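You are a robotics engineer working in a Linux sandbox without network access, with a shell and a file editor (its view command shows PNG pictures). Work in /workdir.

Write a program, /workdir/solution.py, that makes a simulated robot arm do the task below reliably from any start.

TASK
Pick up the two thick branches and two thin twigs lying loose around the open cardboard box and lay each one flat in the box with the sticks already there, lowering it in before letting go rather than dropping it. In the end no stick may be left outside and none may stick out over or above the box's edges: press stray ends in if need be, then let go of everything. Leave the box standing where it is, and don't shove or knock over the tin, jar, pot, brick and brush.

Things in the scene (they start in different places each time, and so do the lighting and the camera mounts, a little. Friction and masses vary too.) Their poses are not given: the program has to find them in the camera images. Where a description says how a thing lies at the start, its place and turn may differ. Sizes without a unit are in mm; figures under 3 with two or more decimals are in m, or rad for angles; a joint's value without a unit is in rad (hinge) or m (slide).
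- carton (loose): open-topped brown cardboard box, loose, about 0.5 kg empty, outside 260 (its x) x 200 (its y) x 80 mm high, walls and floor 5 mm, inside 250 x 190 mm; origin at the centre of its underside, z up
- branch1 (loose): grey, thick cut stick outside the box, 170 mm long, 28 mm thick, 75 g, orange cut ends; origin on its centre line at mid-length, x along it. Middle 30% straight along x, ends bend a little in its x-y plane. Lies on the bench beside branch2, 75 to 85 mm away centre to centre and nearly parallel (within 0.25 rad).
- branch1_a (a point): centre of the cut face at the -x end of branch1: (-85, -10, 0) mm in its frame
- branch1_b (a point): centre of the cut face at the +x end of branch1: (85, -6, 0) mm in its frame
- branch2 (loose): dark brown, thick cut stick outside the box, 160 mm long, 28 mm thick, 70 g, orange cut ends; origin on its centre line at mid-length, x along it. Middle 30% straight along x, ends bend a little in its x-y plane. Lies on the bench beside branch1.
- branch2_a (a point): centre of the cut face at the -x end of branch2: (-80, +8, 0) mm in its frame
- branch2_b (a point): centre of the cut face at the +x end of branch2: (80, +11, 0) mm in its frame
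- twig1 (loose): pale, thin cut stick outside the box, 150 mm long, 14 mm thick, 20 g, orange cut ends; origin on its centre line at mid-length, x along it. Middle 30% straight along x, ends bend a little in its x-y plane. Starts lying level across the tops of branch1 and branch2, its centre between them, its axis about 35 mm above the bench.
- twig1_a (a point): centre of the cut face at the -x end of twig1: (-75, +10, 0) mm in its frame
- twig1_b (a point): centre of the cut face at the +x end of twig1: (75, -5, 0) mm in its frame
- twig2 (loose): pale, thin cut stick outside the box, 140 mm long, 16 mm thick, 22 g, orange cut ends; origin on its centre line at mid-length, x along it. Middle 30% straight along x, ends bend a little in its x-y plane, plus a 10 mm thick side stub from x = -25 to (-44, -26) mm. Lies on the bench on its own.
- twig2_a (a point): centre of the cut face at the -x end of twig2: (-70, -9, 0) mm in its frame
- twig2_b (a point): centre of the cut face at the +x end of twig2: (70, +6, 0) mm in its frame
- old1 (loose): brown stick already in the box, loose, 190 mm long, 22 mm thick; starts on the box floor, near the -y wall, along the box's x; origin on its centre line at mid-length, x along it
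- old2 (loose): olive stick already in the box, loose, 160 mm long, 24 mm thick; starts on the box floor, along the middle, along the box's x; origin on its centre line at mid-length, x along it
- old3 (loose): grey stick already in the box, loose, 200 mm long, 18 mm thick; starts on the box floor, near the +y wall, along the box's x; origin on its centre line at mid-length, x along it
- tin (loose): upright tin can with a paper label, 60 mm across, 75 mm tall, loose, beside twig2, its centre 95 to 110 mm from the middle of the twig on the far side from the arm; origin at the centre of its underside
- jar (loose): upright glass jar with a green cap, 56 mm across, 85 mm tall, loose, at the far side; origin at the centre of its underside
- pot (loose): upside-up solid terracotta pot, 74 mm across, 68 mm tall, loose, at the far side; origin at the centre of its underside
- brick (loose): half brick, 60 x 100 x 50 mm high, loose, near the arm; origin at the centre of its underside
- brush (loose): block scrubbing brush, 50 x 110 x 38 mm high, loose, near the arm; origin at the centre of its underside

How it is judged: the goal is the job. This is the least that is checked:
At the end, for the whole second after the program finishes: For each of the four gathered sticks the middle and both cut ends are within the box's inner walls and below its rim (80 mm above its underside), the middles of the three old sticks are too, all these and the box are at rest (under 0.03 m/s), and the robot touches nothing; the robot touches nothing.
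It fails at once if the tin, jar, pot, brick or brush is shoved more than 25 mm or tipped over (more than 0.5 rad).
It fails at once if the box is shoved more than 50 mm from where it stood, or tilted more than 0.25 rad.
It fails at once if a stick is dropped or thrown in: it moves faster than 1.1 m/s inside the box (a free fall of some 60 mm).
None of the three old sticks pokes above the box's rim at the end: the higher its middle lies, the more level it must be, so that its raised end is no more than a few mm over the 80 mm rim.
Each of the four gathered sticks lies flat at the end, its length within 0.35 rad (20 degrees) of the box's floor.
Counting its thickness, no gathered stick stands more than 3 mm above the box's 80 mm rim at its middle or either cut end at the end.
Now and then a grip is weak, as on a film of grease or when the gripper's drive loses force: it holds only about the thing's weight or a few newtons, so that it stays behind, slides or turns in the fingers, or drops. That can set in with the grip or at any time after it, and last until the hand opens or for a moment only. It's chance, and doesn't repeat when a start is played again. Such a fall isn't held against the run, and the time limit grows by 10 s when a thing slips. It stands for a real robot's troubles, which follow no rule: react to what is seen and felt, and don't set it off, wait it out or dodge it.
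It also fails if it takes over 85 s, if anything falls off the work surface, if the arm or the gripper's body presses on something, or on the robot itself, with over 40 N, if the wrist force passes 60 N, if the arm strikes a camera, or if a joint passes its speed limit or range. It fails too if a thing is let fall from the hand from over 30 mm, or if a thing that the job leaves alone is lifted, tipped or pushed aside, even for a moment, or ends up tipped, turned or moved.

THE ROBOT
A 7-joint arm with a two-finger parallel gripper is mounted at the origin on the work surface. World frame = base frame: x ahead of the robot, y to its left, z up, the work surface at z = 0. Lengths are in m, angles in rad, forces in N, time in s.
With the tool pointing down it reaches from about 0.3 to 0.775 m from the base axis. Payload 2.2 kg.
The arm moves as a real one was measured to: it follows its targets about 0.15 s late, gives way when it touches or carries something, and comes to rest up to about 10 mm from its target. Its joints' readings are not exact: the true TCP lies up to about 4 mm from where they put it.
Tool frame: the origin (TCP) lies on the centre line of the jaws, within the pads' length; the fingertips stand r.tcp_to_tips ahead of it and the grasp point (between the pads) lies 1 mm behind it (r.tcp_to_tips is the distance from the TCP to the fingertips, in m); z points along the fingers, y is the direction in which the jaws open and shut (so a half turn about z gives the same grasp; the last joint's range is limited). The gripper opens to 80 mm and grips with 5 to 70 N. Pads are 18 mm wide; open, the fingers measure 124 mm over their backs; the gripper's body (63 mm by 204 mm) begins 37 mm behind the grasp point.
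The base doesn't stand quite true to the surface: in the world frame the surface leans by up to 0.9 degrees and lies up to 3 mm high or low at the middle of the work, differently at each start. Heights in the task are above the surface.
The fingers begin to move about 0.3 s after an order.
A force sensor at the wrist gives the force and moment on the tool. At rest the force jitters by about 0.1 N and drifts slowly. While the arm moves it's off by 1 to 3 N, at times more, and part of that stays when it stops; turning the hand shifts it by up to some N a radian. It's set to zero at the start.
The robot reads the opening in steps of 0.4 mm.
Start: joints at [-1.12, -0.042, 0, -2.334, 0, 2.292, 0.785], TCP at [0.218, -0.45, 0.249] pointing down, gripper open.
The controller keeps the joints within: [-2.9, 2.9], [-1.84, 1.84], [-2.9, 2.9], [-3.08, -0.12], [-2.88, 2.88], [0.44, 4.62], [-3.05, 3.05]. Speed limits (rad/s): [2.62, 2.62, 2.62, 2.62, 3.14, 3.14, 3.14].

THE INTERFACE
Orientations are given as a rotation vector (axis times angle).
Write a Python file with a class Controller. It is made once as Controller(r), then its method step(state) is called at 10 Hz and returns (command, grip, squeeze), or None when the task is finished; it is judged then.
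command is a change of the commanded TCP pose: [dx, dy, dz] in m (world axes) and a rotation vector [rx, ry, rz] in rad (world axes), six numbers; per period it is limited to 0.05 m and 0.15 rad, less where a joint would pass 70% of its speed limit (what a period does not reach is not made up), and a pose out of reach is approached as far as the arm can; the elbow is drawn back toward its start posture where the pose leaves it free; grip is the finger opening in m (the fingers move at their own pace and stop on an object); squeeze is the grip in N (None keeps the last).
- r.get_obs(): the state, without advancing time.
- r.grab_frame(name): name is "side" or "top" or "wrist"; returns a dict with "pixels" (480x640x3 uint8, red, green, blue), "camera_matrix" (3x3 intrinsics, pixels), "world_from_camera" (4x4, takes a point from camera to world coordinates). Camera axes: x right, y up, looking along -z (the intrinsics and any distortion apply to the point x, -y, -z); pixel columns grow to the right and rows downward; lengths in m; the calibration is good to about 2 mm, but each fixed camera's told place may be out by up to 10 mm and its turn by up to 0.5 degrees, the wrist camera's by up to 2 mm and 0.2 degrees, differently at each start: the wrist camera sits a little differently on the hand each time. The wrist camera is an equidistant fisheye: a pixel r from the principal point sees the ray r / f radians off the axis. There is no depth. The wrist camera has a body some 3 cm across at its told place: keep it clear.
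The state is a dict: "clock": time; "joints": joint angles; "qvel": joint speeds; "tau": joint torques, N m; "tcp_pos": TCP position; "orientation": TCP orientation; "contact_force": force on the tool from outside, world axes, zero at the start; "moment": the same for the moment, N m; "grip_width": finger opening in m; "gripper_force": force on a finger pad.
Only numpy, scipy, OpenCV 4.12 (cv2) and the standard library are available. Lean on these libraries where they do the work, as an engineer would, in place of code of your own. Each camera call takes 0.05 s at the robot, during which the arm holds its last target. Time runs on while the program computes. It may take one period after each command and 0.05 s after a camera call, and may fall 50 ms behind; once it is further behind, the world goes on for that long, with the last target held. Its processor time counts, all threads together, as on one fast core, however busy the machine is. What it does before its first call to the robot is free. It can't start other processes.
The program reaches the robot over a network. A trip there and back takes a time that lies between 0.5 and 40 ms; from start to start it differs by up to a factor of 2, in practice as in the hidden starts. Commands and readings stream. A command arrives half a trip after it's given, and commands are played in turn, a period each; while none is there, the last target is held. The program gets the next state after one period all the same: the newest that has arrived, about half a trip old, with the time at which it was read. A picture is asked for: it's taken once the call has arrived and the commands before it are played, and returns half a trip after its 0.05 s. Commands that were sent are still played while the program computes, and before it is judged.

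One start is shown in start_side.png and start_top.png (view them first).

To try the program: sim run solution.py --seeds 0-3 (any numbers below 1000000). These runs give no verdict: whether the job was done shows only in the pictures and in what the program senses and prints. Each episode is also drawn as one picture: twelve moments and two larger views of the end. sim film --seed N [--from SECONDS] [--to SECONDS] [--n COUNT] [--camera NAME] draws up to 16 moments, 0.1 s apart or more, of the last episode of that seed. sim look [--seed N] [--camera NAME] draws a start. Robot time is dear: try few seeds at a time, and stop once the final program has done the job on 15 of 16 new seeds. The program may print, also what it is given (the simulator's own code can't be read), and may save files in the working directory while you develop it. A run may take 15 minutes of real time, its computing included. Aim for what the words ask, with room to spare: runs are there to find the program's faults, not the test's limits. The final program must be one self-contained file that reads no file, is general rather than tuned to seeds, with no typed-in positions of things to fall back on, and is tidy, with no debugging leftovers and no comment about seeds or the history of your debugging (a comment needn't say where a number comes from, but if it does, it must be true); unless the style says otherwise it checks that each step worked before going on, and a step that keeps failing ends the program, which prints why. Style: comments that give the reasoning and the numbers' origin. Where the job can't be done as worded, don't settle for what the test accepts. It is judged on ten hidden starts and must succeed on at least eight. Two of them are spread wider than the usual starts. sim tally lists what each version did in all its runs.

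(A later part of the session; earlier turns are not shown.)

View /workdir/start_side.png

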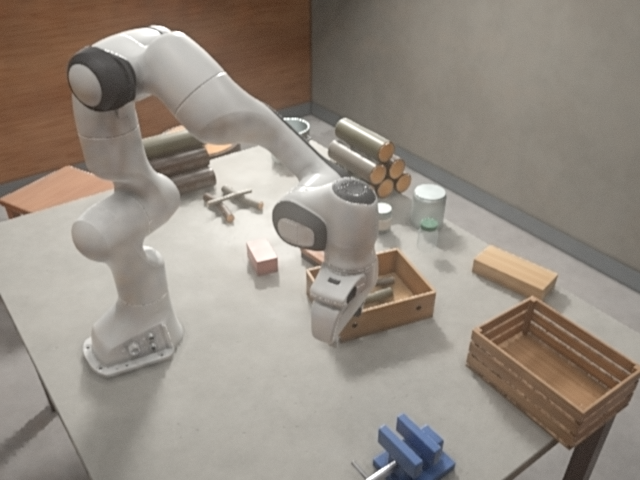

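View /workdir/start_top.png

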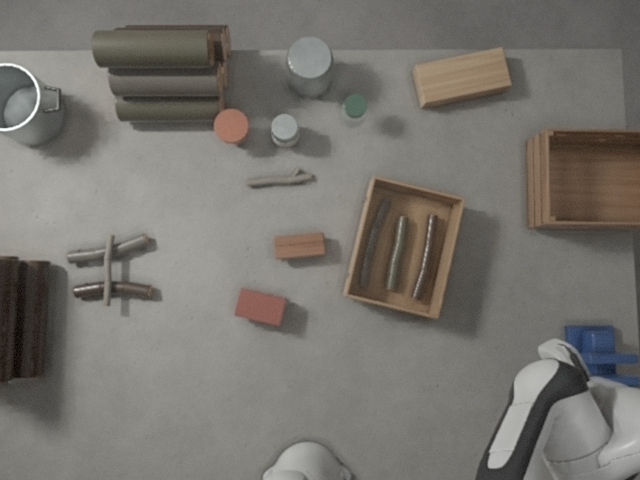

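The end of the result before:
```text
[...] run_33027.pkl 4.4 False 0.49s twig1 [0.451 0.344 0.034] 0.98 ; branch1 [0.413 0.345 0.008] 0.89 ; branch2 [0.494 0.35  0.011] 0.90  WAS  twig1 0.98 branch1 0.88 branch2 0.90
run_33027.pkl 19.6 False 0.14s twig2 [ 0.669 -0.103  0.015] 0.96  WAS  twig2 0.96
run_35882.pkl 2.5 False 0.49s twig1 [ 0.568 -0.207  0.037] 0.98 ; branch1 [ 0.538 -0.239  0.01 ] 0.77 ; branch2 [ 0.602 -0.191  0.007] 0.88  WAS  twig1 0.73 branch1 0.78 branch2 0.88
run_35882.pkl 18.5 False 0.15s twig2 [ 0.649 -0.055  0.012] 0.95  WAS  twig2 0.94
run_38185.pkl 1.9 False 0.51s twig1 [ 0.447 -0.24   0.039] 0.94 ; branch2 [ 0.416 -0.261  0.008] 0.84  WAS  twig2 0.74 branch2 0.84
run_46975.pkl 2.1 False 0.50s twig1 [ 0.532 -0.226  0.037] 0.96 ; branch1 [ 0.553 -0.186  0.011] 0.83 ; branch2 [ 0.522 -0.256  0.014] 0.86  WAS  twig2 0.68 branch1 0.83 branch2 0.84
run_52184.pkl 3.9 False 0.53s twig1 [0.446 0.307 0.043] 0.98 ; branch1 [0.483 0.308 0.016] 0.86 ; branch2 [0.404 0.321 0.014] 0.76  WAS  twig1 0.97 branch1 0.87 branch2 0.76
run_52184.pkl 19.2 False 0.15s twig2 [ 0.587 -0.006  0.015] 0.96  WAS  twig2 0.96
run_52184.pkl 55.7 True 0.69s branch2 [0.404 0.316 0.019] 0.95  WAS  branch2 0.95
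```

```bash
cd /workdir/dev; sed -i 's/r=search_stick(views, stick, LYING \* \[1, 0.3, 1, 1, 1, 0.6\], pos,/stick=centred(view,stick); r=search_stick(views, stick, LYING * [1, 0.3, 1, 1, 1, 0.6], stick.pos,/; s/if f.score>.4: print(.     .,/if f.score>.4 and (r.score>.55 or f.score>.65): print("    ",stick.pos,/' d1.py; sed -i "s#def load(k): return pickle.load(open('/workdir/data/run_%s.pkl'%k,'rb'))#def load(k): return pickle.load(open('/workdir/data/%srun_%s.pkl'%(('old/',k[1:]) if k[0]=='o' else ('',k)),'rb'))#" lib.py; python3 d1.py 26915 o39026 o05119
```

View /workdir/pics/c.png

```text
26915 [0.496 0.304 0.   ]
False 0.55 [0.444 0.324] 2.93
     [0.468 0.317 0.035] twig1 [0.465 0.314 0.033] sl0.01 hd2.80 up1.00 sc0.74  ->  twig1 [0.462 0.316 0.029] sl0.03 hd2.78 up1.00 sc0.67
     [0.467 0.316 0.035] twig1 [0.467 0.313 0.032] sl0.00 hd-0.26 up1.00 sc0.69  ->  twig1 [0.463 0.315 0.028] sl0.01 hd-0.30 up1.00 sc0.65
     [0.445 0.327 0.008] twig2 [0.448 0.324 0.008] sl0.01 hd3.00 up1.00 sc0.61  ->  twig2 [0.454 0.321 0.017] sl0.00 hd2.99 up1.00 sc0.59
     [0.445 0.328 0.008] twig2 [0.454 0.323 0.011] sl0.01 hd-0.16 up1.00 sc0.62  ->  twig2 [0.469 0.313 0.036] sl0.02 hd-0.19 up1.00 sc0.75
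False 0.54 [0.476 0.38 ] 0.84
     [0.471 0.365 0.035] twig1 [0.472 0.368 0.033] sl0.01 hd0.87 up1.00 sc0.61  ->  twig1 [0.469 0.364 0.033] sl0.01 hd0.90 up1.00 sc0.74
     [0.473 0.369 0.035] twig1 [0.471 0.362 0.037] sl0.00 hd-2.25 up1.00 sc0.67  ->  twig1 [0.471 0.362 0.038] sl0.00 hd-2.22 up1.00 sc0.87
     [0.45  0.366 0.008] twig2 [0.454 0.367 0.007] sl0.00 hd0.96 up1.00 sc0.64  ->  twig2 [0.453 0.366 0.007] sl0.00 hd0.99 up1.00 sc0.69
     [0.451 0.365 0.008] twig2 [0.456 0.366 0.01 ] sl0.00 hd-2.14 up1.00 sc0.64  ->  twig2 [0.457 0.363 0.014] sl0.01 hd-2.16 up1.00 sc0.67
False 0.44 [0.492 0.388] 2.72
     [0.49  0.384 0.035] twig1 [0.493 0.385 0.033] sl0.01 hd2.66 up1.00 sc0.58  ->  twig1 [0.503 0.369 0.053] sl0.00 hd2.63 up1.00 sc0.66
     [0.49  0.383 0.035] twig1 [0.493 0.382 0.035] sl0.00 hd-0.48 up1.00 sc0.63  ->  twig1 [0.502 0.37  0.05 ] sl0.01 hd-0.47 up1.00 sc0.66
     [0.507 0.39  0.008] twig2 [0.51  0.39  0.008] sl0.00 hd2.79 up1.00 sc0.57  ->  twig2 [0.506 0.383 0.026] sl0.00 hd2.78 up1.00 sc0.57
     [0.507 0.391 0.008] twig2 [0.511 0.39  0.01 ] sl0.00 hd-0.32 up1.00 sc0.58  ->  twig2 [0.506 0.38  0.027] sl0.00 hd-0.27 up1.00 sc0.60
False 0.43 [0.524 0.296] 2.72
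     [0.477 0.316 0.035] twig1 [0.47  0.313 0.035] sl0.02 hd2.73 up1.00 sc0.68  ->  twig1 [0.463 0.317 0.029] sl0.04 hd2.77 up1.00 sc0.62
     [0.477 0.314 0.035] twig1 [0.471 0.312 0.033] sl0.01 hd-0.41 up1.00 sc0.64  ->  twig1 [0.463 0.314 0.043] sl0.02 hd-0.43 up1.00 sc0.57
     [0.476 0.32  0.008] twig2 [0.465 0.32  0.005] sl0.00 hd2.73 up1.00 sc0.63  ->  twig2 [0.467 0.318 0.01 ] sl0.00 hd2.76 up1.00 sc0.52
     [0.476 0.321 0.008] twig2 [0.466 0.32  0.007] sl0.00 hd-0.39 up1.00 sc0.64  ->  twig2 [0.468 0.318 0.019] sl0.00 hd-0.37 up1.00 sc0.57
False 0.31 [0.42  0.432] 2.51
True 0.76 [0.444 0.324] 2.93
     [0.46  0.326 0.014] branch1 [0.464 0.325 0.007] sl0.00 hd-0.27 up1.00 sc0.83  ->  branch1 [ 0.461  0.328 -0.   ] sl0.01 hd-0.29 up1.00 sc0.88
     [0.46  0.327 0.014] branch2 [0.459 0.327 0.007] sl0.00 hd2.88 up1.00 sc0.85  ->  branch2 [0.459 0.328 0.003] sl0.00 hd2.86 up1.00 sc0.91
     [0.455 0.321 0.014] branch2 [0.459 0.314 0.01 ] sl0.00 hd-0.22 up1.00 sc0.56  ->  branch2 [0.458 0.318 0.006] sl0.00 hd-0.30 up1.00 sc0.44
True 0.6 [0.52  0.296] 2.72
     [0.466 0.325 0.014] branch1 [0.464 0.325 0.006] sl0.01 hd-0.30 up1.00 sc0.82  ->  branch1 [ 0.461  0.328 -0.001] sl0.00 hd-0.29 up1.00 sc0.89
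     [0.466 0.326 0.014] branch2 [0.468 0.323 0.014] sl0.01 hd2.84 up1.00 sc0.85  ->  branch2 [0.459 0.328 0.004] sl0.01 hd2.86 up1.00 sc0.90
     [0.463 0.32  0.014] branch2 [0.464 0.313 0.013] sl0.01 hd-0.31 up1.00 sc0.57  ->  branch2 [0.462 0.315 0.013] sl0.00 hd-0.32 up1.00 sc0.44
True 0.49 [0.48  0.388] 1.05
True 0.47 [0.488 0.392] 2.72
     [0.492 0.393 0.014] branch1 [0.497 0.396 0.015] sl0.01 hd2.75 up1.00 sc0.67  ->  branch1 [0.495 0.399 0.008] sl0.02 hd2.75 up1.00 sc0.85
     [0.496 0.391 0.014] branch2 [0.497 0.392 0.022] sl0.01 hd-0.39 up1.00 sc0.62  ->  branch2 [0.497 0.392 0.02 ] sl0.03 hd-0.38 up1.00 sc0.79
True 0.38 [0.564 0.364] 2.93
     [0.523 0.382 0.014] branch2 [0.525 0.385 0.019] sl0.00 hd2.86 up1.00 sc0.42  ->  branch2 [0.502 0.399 0.002] sl0.00 hd2.94 up1.00 sc0.67
o39026 [0.52  0.352 0.   ]
False 0.54 [0.432 0.36 ] 0.0
     [0.481 0.358 0.035] twig1 [0.473 0.361 0.037] sl0.00 hd-3.09 up1.00 sc0.64  ->  twig1 [0.473 0.363 0.03 ] sl0.00 hd-3.07 up1.00 sc0.73
     [0.475 0.365 0.008] twig2 [0.478 0.37  0.01 ] sl0.00 hd0.09 up1.00 sc0.63  ->  twig2 [0.477 0.371 0.006] sl0.01 hd0.11 up1.00 sc0.68
     [0.475 0.364 0.008] twig2 [0.478 0.369 0.009] sl0.01 hd-3.04 up1.00 sc0.61  ->  twig2 [0.477 0.369 0.01 ] sl0.00 hd-3.04 up1.00 sc0.62
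False 0.44 [0.528 0.348] 2.09
     [0.512 0.377 0.035] twig1 [0.522 0.377 0.038] sl0.03 hd1.93 up1.00 sc0.71  ->  twig1 [0.52  0.378 0.038] sl0.02 hd1.93 up1.00 sc0.62
     [0.523 0.356 0.035] twig1 [0.522 0.371 0.042] sl0.01 hd-1.23 up1.00 sc0.67  ->  twig1 [0.518 0.377 0.036] sl0.02 hd-1.22 up1.00 sc0.70
     [0.519 0.362 0.008] twig2 [0.511 0.362 0.005] sl0.00 hd2.14 up1.00 sc0.55  ->  twig2 [ 0.507  0.369 -0.001] sl0.01 hd2.12 up1.00 sc0.53
False 0.38 [0.496 0.424] 1.88
     [0.512 0.381 0.035] twig1 [0.52  0.377 0.037] sl0.01 hd1.88 up1.00 sc0.69  ->  twig1 [0.518 0.378 0.035] sl0.01 hd1.88 up1.00 sc0.58
     [0.51  0.38  0.035] twig1 [0.52  0.374 0.041] sl0.00 hd-1.23 up1.00 sc0.71  ->  twig1 [0.518 0.378 0.035] sl0.00 hd-1.21 up1.00 sc0.69
     [0.51  0.376 0.008] twig2 [0.515 0.375 0.006] sl0.01 hd1.93 up1.00 sc0.60  ->  twig2 [0.516 0.373 0.005] sl0.00 hd1.93 up1.00 sc0.51
     [0.51  0.376 0.008] twig2 [0.511 0.39  0.005] sl0.01 hd-1.27 up1.00 sc0.57  ->  twig2 [0.51  0.391 0.017] sl0.02 hd-1.25 up1.00 sc0.49
False 0.35 [0.516 0.368] 0.21
     [0.483 0.357 0.035] twig1 [0.475 0.358 0.04 ] sl0.00 hd0.07 up1.00 sc0.68  ->  twig1 [0.474 0.358 0.041] sl0.01 hd0.04 up1.00 sc0.89
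     [0.494 0.361 0.035] twig1 [0.474 0.362 0.033] sl0.01 hd-3.09 up1.00 sc0.65  ->  twig1 [0.473 0.363 0.03 ] sl0.01 hd-3.06 up1.00 sc0.76
     [0.485 0.368 0.008] twig2 [0.48  0.37  0.004] sl0.02 hd0.14 up1.00 sc0.60  ->  twig2 [ 0.477  0.374 -0.007] sl0.02 hd0.11 up1.00 sc0.74
     [0.486 0.367 0.008] twig2 [0.481 0.367 0.013] sl0.00 hd-3.04 up1.00 sc0.58  ->  twig2 [0.478 0.369 0.008] sl0.00 hd-3.05 up1.00 sc0.59
False 0.25 [0.432 0.388] 1.88
     [0.454 0.335 0.035] twig1 [0.454 0.339 0.036] sl0.00 hd1.82 up1.00 sc0.58  ->  twig1 [0.455 0.342 0.041] sl0.01 hd1.82 up1.00 sc0.58
     [0.427 0.379 0.008] twig2 [0.427 0.377 0.005] sl0.00 hd1.97 up1.00 sc0.53  ->  twig2 [0.43  0.374 0.007] sl0.01 hd1.99 up1.00 sc0.68
     [0.428 0.38  0.008] twig2 [0.43  0.376 0.007] sl0.00 hd-1.17 up1.00 sc0.55  ->  twig2 [0.437 0.368 0.017] sl0.01 hd-1.17 up1.00 sc0.62
True 0.78 [0.524 0.356] 2.09
     [0.508 0.378 0.014] branch1 [0.51  0.38  0.014] sl0.00 hd2.00 up1.00 sc0.83  ->  branch1 [0.506 0.387 0.004] sl0.02 hd2.01 up1.00 sc0.82
     [0.504 0.385 0.014] branch2 [0.507 0.383 0.01 ] sl0.00 hd-1.14 up1.00 sc0.85  ->  branch2 [0.508 0.382 0.013] sl0.01 hd-1.14 up1.00 sc0.88
True 0.67 [0.492 0.432] 1.88
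     [0.504 0.384 0.014] branch1 [0.51  0.381 0.011] sl0.01 hd2.01 up1.00 sc0.83  ->  branch1 [0.506 0.387 0.003] sl0.03 hd2.01 up1.00 sc0.82
     [0.504 0.38  0.014] branch2 [0.507 0.383 0.013] sl0.00 hd-1.14 up1.00 sc0.85  ->  branch2 [0.508 0.382 0.013] sl0.01 hd-1.14 up1.00 sc0.87
True 0.48 [0.432 0.364] 0.0
True 0.43 [0.448 0.316] 1.88
     [0.445 0.318 0.014] branch1 [0.437 0.343 0.01 ] sl0.00 hd-1.28 up1.00 sc0.64  ->  branch1 [0.439 0.348 0.018] sl0.02 hd-1.27 up1.00 sc0.85
     [0.443 0.326 0.014] branch2 [0.44  0.341 0.016] sl0.00 hd1.87 up1.00 sc0.65  ->  branch2 [0.445 0.345 0.028] sl0.03 hd1.86 up1.00 sc0.80
True 0.36 [0.572 0.288] 2.3
o05119 [ 0.54  -0.324  0.   ]
False 0.72 [ 0.444 -0.316] 0.21
     [ 0.462 -0.317  0.035] twig1 [ 0.474 -0.314  0.035] sl0.01 hd0.22 up1.00 sc0.69  ->  twig1 [ 0.473 -0.314  0.037] sl0.01 hd0.22 up1.00 sc0.85
     [ 0.461 -0.315  0.035] twig1 [ 0.473 -0.311  0.035] sl0.01 hd-2.92 up1.00 sc0.70  ->  twig1 [ 0.471 -0.312  0.034] sl0.01 hd-2.92 up1.00 sc0.83
     [ 0.473 -0.303  0.008] twig2 [ 0.472 -0.301  0.007] sl0.01 hd0.27 up1.00 sc0.64  ->  twig2 [ 0.473 -0.3    0.006] sl0.01 hd0.27 up1.00 sc0.73
     [ 0.474 -0.304  0.008] twig2 [ 0.473 -0.303  0.011] sl0.01 hd-2.87 up1.00 sc0.67  ->  twig2 [ 0.474 -0.303  0.01 ] sl0.01 hd-2.87 up1.00 sc0.71
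False 0.48 [ 0.536 -0.344] 1.88
     [ 0.527 -0.311  0.035] twig1 [ 0.535 -0.316  0.039] sl0.00 hd1.85 up1.00 sc0.61  ->  twig1 [ 0.534 -0.316  0.036] sl0.00 hd1.87 up1.00 sc0.51
     [ 0.527 -0.315  0.035] twig1 [ 0.532 -0.315  0.036] sl0.00 hd-1.25 up1.00 sc0.65  ->  twig1 [ 0.531 -0.317  0.036] sl0.00 hd-1.24 up1.00 sc0.53
     [ 0.526 -0.323  0.008] twig2 [ 0.53  -0.324  0.006] sl0.00 hd2.00 up1.00 sc0.56  ->  twig2 [ 0.532 -0.321  0.016] sl0.01 hd1.95 up1.00 sc0.53
     [ 0.529 -0.326  0.008] twig2 [ 0.532 -0.324  0.007] sl0.00 hd-1.14 up1.00 sc0.64  ->  twig2 [ 0.532 -0.322  0.015] sl0.00 hd-1.15 up1.00 sc0.65
False 0.4 [ 0.516 -0.26 ] 1.68
     [ 0.515 -0.291  0.008] twig2 [ 0.515 -0.299  0.007] sl0.00 hd1.79 up1.00 sc0.56  ->  twig2 [ 0.515 -0.298  0.007] sl0.01 hd1.80 up1.00 sc0.44
False 0.38 [ 0.524 -0.296] 0.21
     [ 0.472 -0.312  0.035] twig1 [ 0.474 -0.314  0.036] sl0.00 hd0.22 up1.00 sc0.70  ->  twig1 [ 0.473 -0.314  0.036] sl0.00 hd0.22 up1.00 sc0.85
     [ 0.467 -0.311  0.035] twig1 [ 0.473 -0.312  0.038] sl0.02 hd-2.92 up1.00 sc0.67  ->  twig1 [ 0.471 -0.311  0.033] sl0.02 hd-2.91 up1.00 sc0.83
     [ 0.473 -0.3    0.008] twig2 [ 0.473 -0.301  0.008] sl0.01 hd0.28 up1.00 sc0.64  ->  twig2 [ 0.474 -0.302  0.012] sl0.01 hd0.27 up1.00 sc0.72
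     [ 0.473 -0.301  0.008] twig2 [ 0.473 -0.303  0.009] sl0.01 hd-2.86 up1.00 sc0.67  ->  twig2 [ 0.473 -0.302  0.009] sl0.01 hd-2.86 up1.00 sc0.71
False 0.27 [ 0.364 -0.332] 0.21
     [ 0.416 -0.326  0.035] twig1 [ 0.439 -0.32   0.035] sl0.00 hd0.16 up1.00 sc0.56  ->  twig1 [ 0.444 -0.319  0.034] sl0.00 hd0.20 up1.00 sc0.67
     [ 0.416 -0.324  0.035] twig1 [ 0.443 -0.32   0.036] sl0.01 hd-2.92 up1.00 sc0.50  ->  twig1 [ 0.471 -0.312  0.033] sl0.01 hd-2.93 up1.00 sc0.83
     [ 0.407 -0.316  0.008] twig2 [ 0.435 -0.305 -0.002] sl0.00 hd0.26 up1.00 sc0.55  ->  twig2 [ 0.443 -0.306  0.002] sl0.00 hd0.28 up1.00 sc0.72
     [ 0.407 -0.317  0.008] twig2 [ 0.439 -0.309  0.003] sl0.01 hd-2.88 up1.00 sc0.56  ->  twig2 [ 0.444 -0.308  0.005] sl0.00 hd-2.87 up1.00 sc0.74
True 0.8 [ 0.532 -0.328] 1.88
     [ 0.522 -0.311  0.014] branch1 [ 0.524 -0.312  0.009] sl0.00 hd1.83 up1.00 sc0.86  ->  branch1 [ 0.522 -0.31   0.004] sl0.01 hd1.84 up1.00 sc0.85
     [ 0.522 -0.312  0.014] branch2 [ 0.524 -0.313  0.018] sl0.00 hd-1.29 up1.00 sc0.87  ->  branch2 [ 0.524 -0.314  0.014] sl0.02 hd-1.31 up1.00 sc0.83
True 0.64 [ 0.444 -0.316] 0.21
True 0.55 [ 0.516 -0.248] 1.68
     [ 0.517 -0.302  0.014] branch1 [ 0.522 -0.31   0.009] sl0.01 hd1.83 up1.00 sc0.83  ->  branch1 [ 0.522 -0.31   0.004] sl0.02 hd1.84 up1.00 sc0.84
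     [ 0.516 -0.302  0.014] branch2 [ 0.523 -0.313  0.017] sl0.02 hd-1.30 up1.00 sc0.83  ->  branch2 [ 0.524 -0.314  0.015] sl0.00 hd-1.31 up1.00 sc0.82
True 0.45 [ 0.444 -0.348] 1.68
     [ 0.44  -0.338  0.014] branch1 [ 0.439 -0.32   0.018] sl0.01 hd-1.43 up1.00 sc0.62  ->  branch1 [ 0.438 -0.319  0.014] sl0.00 hd-1.43 up1.00 sc0.85
     [ 0.439 -0.33   0.014] branch2 [ 0.44  -0.326  0.015] sl0.00 hd1.70 up1.00 sc0.62  ->  branch2 [ 0.444 -0.322  0.025] sl0.02 hd1.70 up1.00 sc0.71
True 0.38 [ 0.556 -0.408] 1.88
     [ 0.534 -0.353  0.014] branch1 [ 0.527 -0.322  0.015] sl0.03 hd1.87 up1.00 sc0.67  ->  branch1 [ 0.522 -0.31   0.006] sl0.03 hd1.84 up1.00 sc0.86
     [ 0.533 -0.353  0.014] branch2 [ 0.524 -0.317  0.023] sl0.01 hd-1.30 up1.00 sc0.82  ->  branch2 [ 0.524 -0.314  0.015] sl0.01 hd-1.31 up1.00 sc0.84
```

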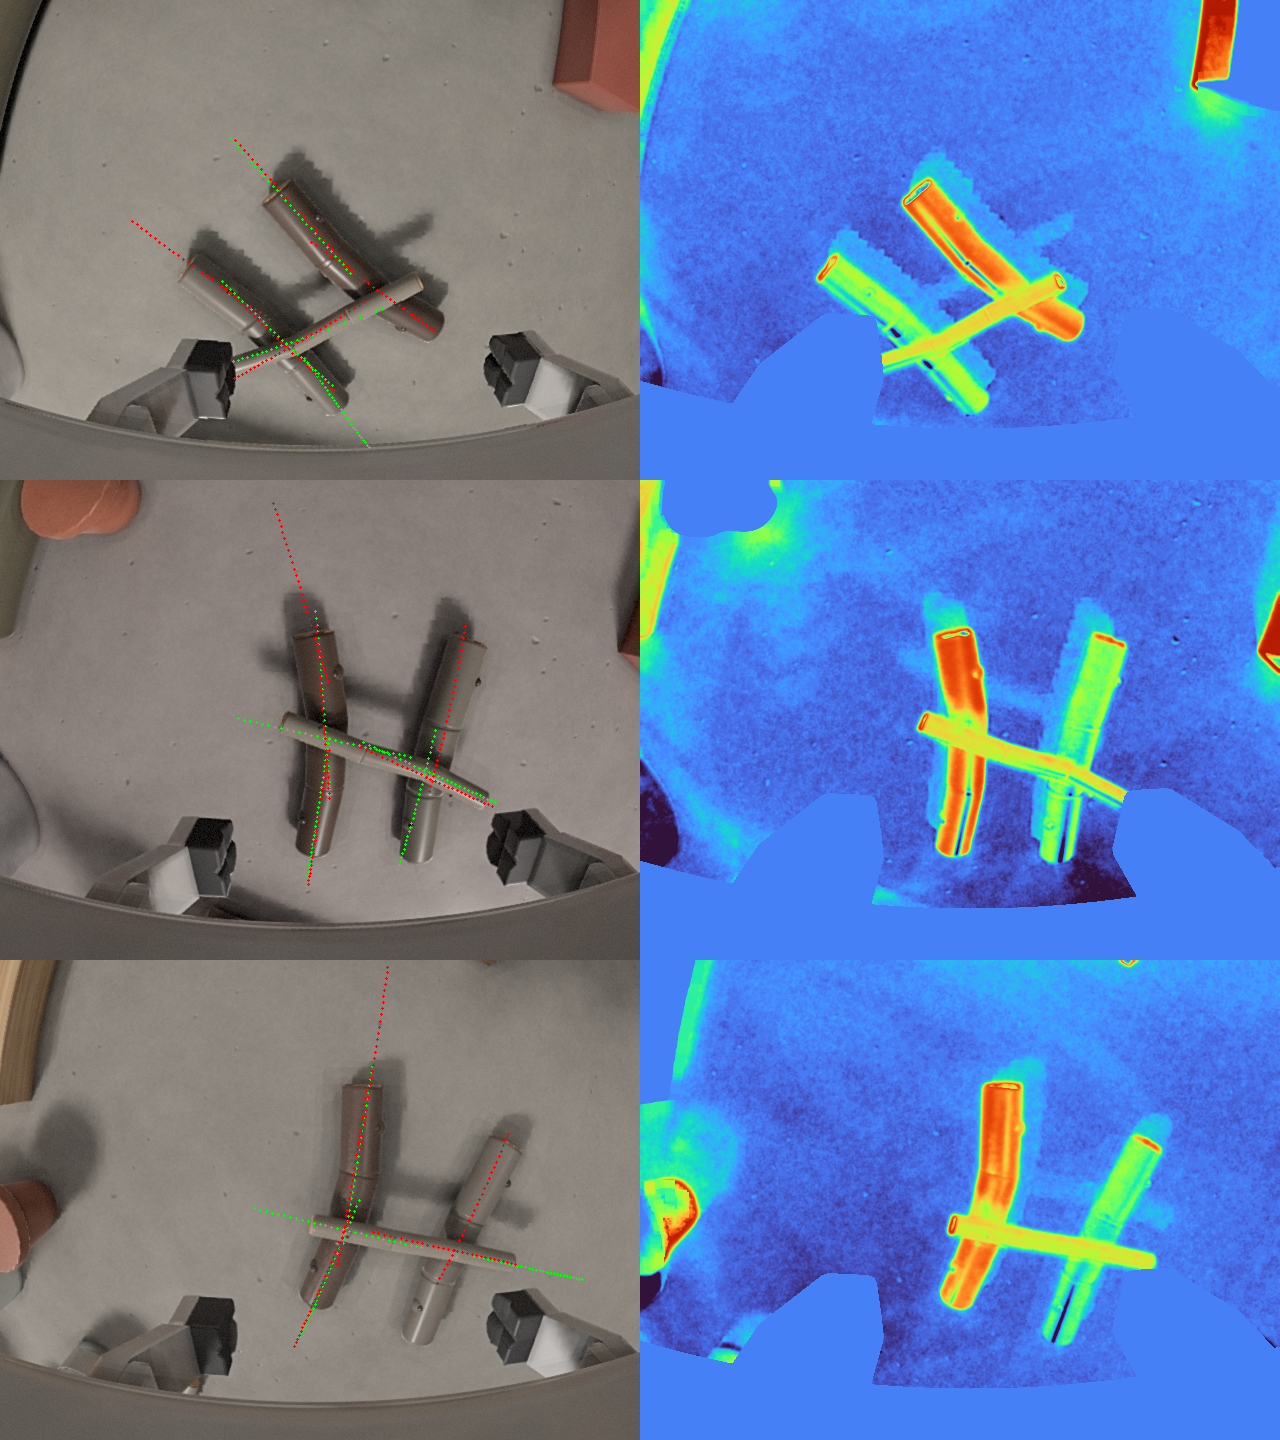

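```bash
cd /workdir && cat > /tmp/e.py <<'E'
from ed import Ed
e=Ed()
e.between('''    options = []
    for kind in kinds:''','''    # One stick in the picture may suit''','''    def repeats(stick, earlier):
        return any(abs(s.spine() - stick.spine()).max() < 0.010 and s.R[:, 1] @ stick.R[:, 1] > 0.7
                   for s in earlier)

    options = []
    for kind in kinds:
        z = level if fallen else centre[2] + (PILE_TWIG_HEIGHT if kind is TWIG1 else kind.radius)
        rough = []
        for (_, xy, yaw), turn, roll in itertools.product(
                bars[kind.thick], (0, np.pi), np.arange(4 if fallen else 1) * np.pi / 2):
            ray = np.r_[xy, level] - view.eye
            pos = view.eye + ray * (z - view.eye[2]) / ray[2]
            R = Rotation.from_euler("ZX", [yaw + turn, roll]).as_matrix()
            stick = Stick(kind, pos - R[:, 1] * np.mean(kind.bend) / 3, R)
            if expected:        # a stripe's middle is vague, and a laid stick rolls but won't slide
                stick.pos += R[:, 0] * ((expected.pos - pos) @ R[:, 0])
            else:
                stick = centred(view, stick)
            if is_new(stick) and (not expected or stick.direction() @ expected.direction() > 0.75):
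                spread = prior * [1, 0.3, 1, 1, 1, 0.6]
                rough.append(search_stick(views, stick, spread, stick.pos, rot_z(yaw)))
        rough = sorted(filter(plausible, rough), key=lambda s: -s.score)
        rough = [s for i, s in enumerate(rough) if not repeats(s, rough[:i])]
        fits = [fit_stick(views, s, prior, s.pos, rot_z(heading(s.direction())))
                for s in rough[:5 if fallen else 8]]
        needed = GOOD_FIT
        if not fallen:
            # Twig2 lies on its own, and measures 0.85 or more; on other sticks it gets up to 0.75.
            needed = 0.78 if kind is TWIG2 else 0.68
            for fit in fits:
                # The branches differ most in colour: log(red / blue) over the bench's measures
                # 0.15 to 0.25 on branch2 and under 0.11 on the other sticks.
                brown = np.median(view.read(view.warm, fit.spine()[2:19], 0)) > 0.13
                fit.score -= 0.15 * (brown != (kind is BRANCH2))
                fit.score -= 10 * max(0, abs(fit.pos[2] - z) - 0.012)
        options.append([None] + [f for f in fits if f.score > needed and is_new(f) and plausible(f)])
''')
e.save()
E
PYTHONPATH=dev python3 /tmp/e.py; cd dev; python3 d2.py
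```

```text
old/run_05119.pkl 2.3 False 0.90s twig1 [ 0.473 -0.314  0.036] 0.85 ; branch1 [ 0.438 -0.319  0.014] 0.85 ; branch2 [ 0.524 -0.314  0.014] 0.83  WAS  twig1 0.85 branch1 0.85 branch2 0.84
old/run_05119.pkl 17.5 False 0.18s twig2 [ 0.582 -0.009  0.016] 0.86  WAS  twig2 0.87
old/run_08121.pkl 3.9 False 0.95s twig1 [0.465 0.299 0.038] 0.98 ; branch1 [0.504 0.28  0.012] 0.89 ; branch2 [0.421 0.3   0.008] 0.81  WAS  twig1 0.98 branch1 0.88 branch2 0.82
old/run_08121.pkl 19.8 False 0.17s twig2 [0.469 0.009 0.014] 0.94  WAS  twig2 0.94
old/run_09472.pkl 2.8 False 0.82s twig1 [ 0.599 -0.226  0.042] 0.88 ; branch1 [ 0.56  -0.217  0.015] 0.83 ; branch2 [ 0.641 -0.228  0.018] 0.83  WAS  twig1 0.87 branch1 0.83 branch2 0.83
old/run_09472.pkl 17.6 False 0.12s twig2 [0.622 0.01  0.017] 0.96  WAS  twig2 0.96
old/run_12470.pkl 4.3 False 0.92s twig1 [0.429 0.357 0.037] 0.97 ; branch1 [0.399 0.328 0.013] 0.89 ; branch2 [0.463 0.376 0.007] 0.90  WAS  twig1 0.97 branch1 0.89 branch2 0.90
old/run_12470.pkl 19.9 False 0.26s twig2 [0.493 0.097 0.015] 0.96  WAS  twig2 0.96
old/run_29190.pkl 4.0 False 0.90s twig1 [0.489 0.288 0.039] 0.97 ; branch1 [0.517 0.32  0.014] 0.86 ; branch2 [0.468 0.263 0.013] 0.83  WAS  twig1 0.97 branch1 0.86 branch2 0.83
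old/run_29190.pkl 19.5 False 0.20s twig2 [ 0.529 -0.054  0.013] 0.97  WAS  twig2 0.97
old/run_33027.pkl 4.3 False 0.98s twig1 [0.451 0.344 0.034] 0.98 ; branch1 [0.413 0.345 0.009] 0.89 ; branch2 [0.494 0.35  0.011] 0.90  WAS  twig1 0.98 branch1 0.87 branch2 0.89
old/run_33027.pkl 19.0 False 0.28s twig2 [ 0.669 -0.103  0.015] 0.97  WAS  twig2 0.97
old/run_33027.pkl 33.1 True 0.74s twig2 [ 0.553 -0.359  0.022] 0.76  WAS  twig2 0.82
old/run_38185.pkl 1.9 False 0.86s twig1 [ 0.447 -0.24   0.039] 0.93 ; branch2 [ 0.416 -0.261  0.008] 0.84  WAS  twig1 0.75 branch2 0.84
old/run_38185.pkl 17.9 False 0.29s twig2 [ 0.502 -0.004  0.014] 0.92  WAS  twig2 0.93
old/run_38185.pkl 34.4 False 0.16s branch1 [ 0.481 -0.219  0.014] 0.91  WAS  branch1 0.91
old/run_39026.pkl 4.5 False 0.94s twig1 [0.474 0.358 0.041] 0.89 ; branch1 [0.439 0.348 0.018] 0.85 ; branch2 [0.508 0.382 0.013] 0.72  WAS  twig1 0.88 branch1 0.85 branch2 0.72
old/run_39026.pkl 20.3 False 0.18s twig2 [0.601 0.089 0.014] 0.94  WAS  twig2 0.95
old/run_52184.pkl 3.9 False 0.97s twig1 [0.446 0.307 0.043] 0.98 ; branch1 [0.483 0.308 0.017] 0.86 ; branch2 [0.404 0.317 0.017] 0.89  WAS  twig1 0.98 branch1 0.88 branch2 0.88
old/run_52184.pkl 19.1 False 0.24s twig2 [ 0.587 -0.006  0.015] 0.96  WAS  twig2 0.96
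old/run_52184.pkl 44.4 True 0.73s branch2 [0.403 0.312 0.019] 0.94  WAS  branch2 0.95
old/run_52786.pkl 3.2 False 0.61s twig2 [0.622 0.059 0.014] 0.97  WAS  twig2 0.96
old/run_52786.pkl 19.7 False 0.71s twig1 [0.5   0.272 0.041] 0.97 ; branch1 [0.499 0.308 0.018] 0.89 ; branch2 [0.518 0.229 0.017] 0.88  WAS  twig1 0.97 branch1 0.89 branch2 0.87
old/run_59234.pkl 3.1 False 0.96s twig1 [ 0.528 -0.208  0.036] 0.96 ; branch1 [ 0.531 -0.244  0.01 ] 0.80 ; branch2 [ 0.507 -0.162  0.012] 0.84  WAS  twig1 0.96 branch1 0.80 branch2 0.85
old/run_59234.pkl 18.4 False 0.21s twig2 [ 0.579 -0.027  0.011] 0.94  WAS  twig2 0.94
old/run_61412.pkl 1.7 False 0.98s twig1 [ 0.432 -0.343  0.042] 0.95 ; branch1 [ 0.475 -0.33   0.008] 0.71 ; branch2 [ 0.393 -0.343  0.017] 0.84  WAS  twig1 0.93 branch2 0.84
old/run_61412.pkl 16.1 False 0.31s twig2 [ 0.5   -0.005  0.015] 0.96  WAS  twig2 0.95
old/run_61412.pkl 31.2 False 0.17s branch1 [ 0.474 -0.335  0.015] 0.90  WAS  branch1 0.88
run_12470.pkl 4.4 False 0.95s twig1 [0.43  0.357 0.037] 0.97 ; branch1 [0.399 0.328 0.012] 0.89 ; branch2 [0.463 0.376 0.007] 0.89  WAS  twig1 0.97 branch1 0.89 branch2 0.90
run_12470.pkl 20.4 False 0.25s twig2 [0.492 0.097 0.015] 0.95  WAS  twig2 0.95
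run_18134.pkl 4.5 False 0.92s twig1 [0.478 0.364 0.041] 0.86 ; branch1 [0.439 0.357 0.015] 0.89 ; branch2 [0.517 0.379 0.009] 0.87  WAS  twig1 0.87 branch1 0.89 branch2 0.87
run_18134.pkl 19.6 False 0.24s twig2 [0.624 0.128 0.016] 0.95  WAS  twig2 0.95
run_18134.pkl 31.6 True 0.69s twig2 [0.625 0.15  0.017] 0.83  WAS  twig2 0.91
run_26915.pkl 4.2 False 0.93s twig1 [0.471 0.362 0.038] 0.87 ; branch1 [0.495 0.399 0.008] 0.85 ; branch2 [0.459 0.328 0.004] 0.90  WAS  twig1 0.87 branch1 0.85 branch2 0.91
run_26915.pkl 19.9 False 0.15s twig2 [ 0.506 -0.098  0.018] 0.95  WAS  twig2 0.94
run_26915.pkl 28.3 True 0.87s twig2 [ 0.505 -0.071  0.017] 0.91  WAS  twig2 0.90
run_33027.pkl 4.4 False 1.00s twig1 [0.451 0.344 0.034] 0.98 ; branch1 [0.413 0.345 0.009] 0.88 ; branch2 [0.494 0.35  0.011] 0.90  WAS  twig1 0.98 branch1 0.88 branch2 0.90
run_33027.pkl 19.6 False 0.29s twig2 [ 0.669 -0.103  0.015] 0.96  WAS  twig2 0.96
run_35882.pkl 2.5 False 0.95s twig1 [ 0.568 -0.207  0.037] 0.98 ; branch1 [ 0.538 -0.239  0.01 ] 0.77 ; branch2 [ 0.601 -0.19   0.006] 0.87  WAS  twig1 0.73 branch1 0.78 branch2 0.88
run_35882.pkl 18.5 False 0.23s twig2 [ 0.649 -0.055  0.012] 0.95  WAS  twig2 0.94
run_38185.pkl 1.9 False 0.86s twig1 [ 0.447 -0.24   0.039] 0.94 ; branch2 [ 0.416 -0.261  0.008] 0.84  WAS  twig2 0.74 branch2 0.84
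run_46975.pkl 2.1 False 0.75s twig1 [ 0.532 -0.226  0.037] 0.96 ; branch1 [ 0.553 -0.186  0.011] 0.83 ; branch2 [ 0.522 -0.256  0.015] 0.85  WAS  twig2 0.68 branch1 0.83 branch2 0.84
run_52184.pkl 3.9 False 1.01s twig1 [0.446 0.307 0.043] 0.98 ; branch1 [0.483 0.308 0.016] 0.86 ; branch2 [0.404 0.321 0.014] 0.76  WAS  twig1 0.97 branch1 0.87 branch2 0.76
run_52184.pkl 19.2 False 0.26s twig2 [ 0.587 -0.006  0.014] 0.96  WAS  twig2 0.96
run_52184.pkl 55.7 True 0.73s branch2 [0.404 0.316 0.019] 0.95  WAS  branch2 0.95
```

```bash
cd /workdir && cat data/run_12470.txt | cut -c1-220 | sed -n '/^ *[2-7][0-9]\./p'; python3 dev/show.py 12470 28 80 2>&1 || (cd dev; python3 show.py 12470 28 80)
```

View /workdir/pics/c.png

```text
 20.4 find_sticks[0.16s] twig2 [0.492 0.097 0.015] sl0.01 hd1.91 up1.00 sc0.95
 20.4 plan_grasp[0.06s] pose [0.503 0.093 0.019 1.182 0.    0.1  ] open 0.076 held twig2 [0.    0.    0.004] sl0.02 hd-0.11 up-0.99 sc0.00
 21.6 refit_stick[0.02s] twig2 [0.493 0.097 0.013] sl0.00 hd1.91 up1.00 sc0.94
 21.6 plan_grasp[0.07s] pose [0.488 0.117 0.018 2.616 0.    0.1  ] open 0.060 held twig2 [-0.021 -0.001  0.004] sl0.01 hd-0.05 up-0.99 sc0.00
 27.4 plan_place[0.04s] [ 0.538 -0.324  0.051  1.686 -0.006 -0.12 ]
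 29.2 fit_box[0.02s] Box(pos=array([ 0.513, -0.349,  0.009]), yaw=np.float64(0.15924883391960917)) ; 0.9083440412072024
 29.2 fit_held[0.02s] twig2 [-0.021 -0.002  0.008] sl0.05 hd-0.00 up-0.99 sc0.72
 29.2 plan_place[0.04s] [ 0.537 -0.323  0.054  1.727  0.048 -0.12 ]
 35.2 refit_stick[0.02s] twig1 [ 0.504 -0.352  0.043] sl0.03 hd1.73 up1.00 sc0.94
 35.2 find_sticks[0.29s] twig2 [ 0.547 -0.346  0.045] sl0.02 hd1.73 up0.86 sc0.91
 35.2 plan_grasp[0.04s] pose [0.399 0.328 0.014 2.163 0.    0.   ] open 0.048 held branch1 [0. 0. 0.] sl0.00 hd3.12 up-1.00 sc0.00
 38.5 refit_stick[0.01s] branch1 [0.397 0.33  0.013] sl0.01 hd-0.95 up1.00 sc0.95
 38.5 plan_grasp[0.03s] pose [0.397 0.33  0.013 2.172 0.    0.   ] open 0.048 held branch1 [0. 0. 0.] sl0.01 hd3.12 up-1.00 sc0.00
 42.6 plan_place[0.04s] [ 0.446 -0.36   0.052  1.707 -0.012  0.18 ]
 45.0 fit_box[0.01s] Box(pos=array([ 0.513, -0.349,  0.009]), yaw=np.float64(0.15892067324396056)) ; 0.8064311522430816
 45.0 fit_held[0.02s] branch1 [ 0.001  0.    -0.001] sl0.02 hd3.12 up-1.00 sc0.86
 45.0 plan_place[0.04s] [ 0.446 -0.361  0.051  1.706 -0.018  0.18 ]
 51.5 refit_stick[0.03s] twig1 [ 0.504 -0.352  0.043] sl0.02 hd1.72 up1.00 sc0.93
 51.5 refit_stick[0.03s] twig2 [ 0.55  -0.346  0.045] sl0.02 hd1.72 up0.68 sc0.88
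 51.5 find_sticks[0.28s] branch1 [ 0.443 -0.363  0.046] sl0.02 hd-1.41 up0.99 sc0.91
 51.5 plan_grasp[0.03s] pose [0.463 0.376 0.007 2.391 0.    0.   ] open 0.048 held branch2 [0. 0. 0.] sl0.01 hd3.12 up-1.00 sc0.00
 54.2 refit_stick[0.02s] branch2 [0.467 0.371 0.01 ] sl0.01 hd-0.73 up1.00 sc0.92
 54.2 plan_grasp[0.03s] pose [0.467 0.371 0.01  2.389 0.    0.   ] open 0.048 held branch2 [0. 0. 0.] sl0.01 hd3.12 up-1.00 sc0.00
 58.4 plan_place[0.18s] [ 0.576 -0.339  0.052  1.711 -0.012 -0.24 ]
 60.8 fit_box[0.01s] Box(pos=array([ 0.513, -0.349,  0.009]), yaw=np.float64(0.15969505271868278)) ; 0.8146302692050112
 60.8 fit_held[0.02s] branch2 [ 0.002 -0.001 -0.004] sl0.01 hd3.13 up-1.00 sc0.82
 60.8 plan_place[0.19s] [ 0.577 -0.34   0.048  1.719 -0.006 -0.18 ]
 62.9 *** branch2 met something on the way into the box
 64.4 fit_box[0.02s] Box(pos=array([ 0.513, -0.349,  0.009]), yaw=np.float64(0.1591571067815058)) ; 0.81607113224162
 64.4 fit_held[0.02s] branch2 [ 0.002 -0.    -0.004] sl0.00 hd3.12 up-1.00 sc0.85
 64.4 plan_place[0.22s] [ 0.576 -0.341  0.048  1.71  -0.001 -0.18 ]
 66.3 *** branch2 met something on the way into the box
 67.9 fit_box[0.02s] Box(pos=array([ 0.513, -0.349,  0.009]), yaw=np.float64(0.15837638941491605)) ; 0.8076259846199746
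 67.9 fit_held[0.02s] branch2 [ 0.003 -0.    -0.003] sl0.00 hd3.13 up-1.00 sc0.90
 67.9 plan_place[0.21s] [ 0.577 -0.342  0.049  1.714 -0.    -0.18 ]
 73.3 refit_stick[0.06s] twig1 [ 0.514 -0.353  0.043] sl0.05 hd1.69 up0.93 sc0.82
 73.3 refit_stick[0.07s] twig2 [ 0.556 -0.347  0.046] sl0.04 hd1.66 up0.63 sc0.89
 73.3 refit_stick[0.02s] branch1 [ 0.439 -0.359  0.045] sl0.02 hd-1.34 up0.97 sc0.92
 73.3 find_sticks[0.28s] branch2 [ 0.621 -0.323  0.027] sl0.00 hd-1.41 up-1.00 sc0.84
 73.3 *** all four sticks lie flat in the box
```

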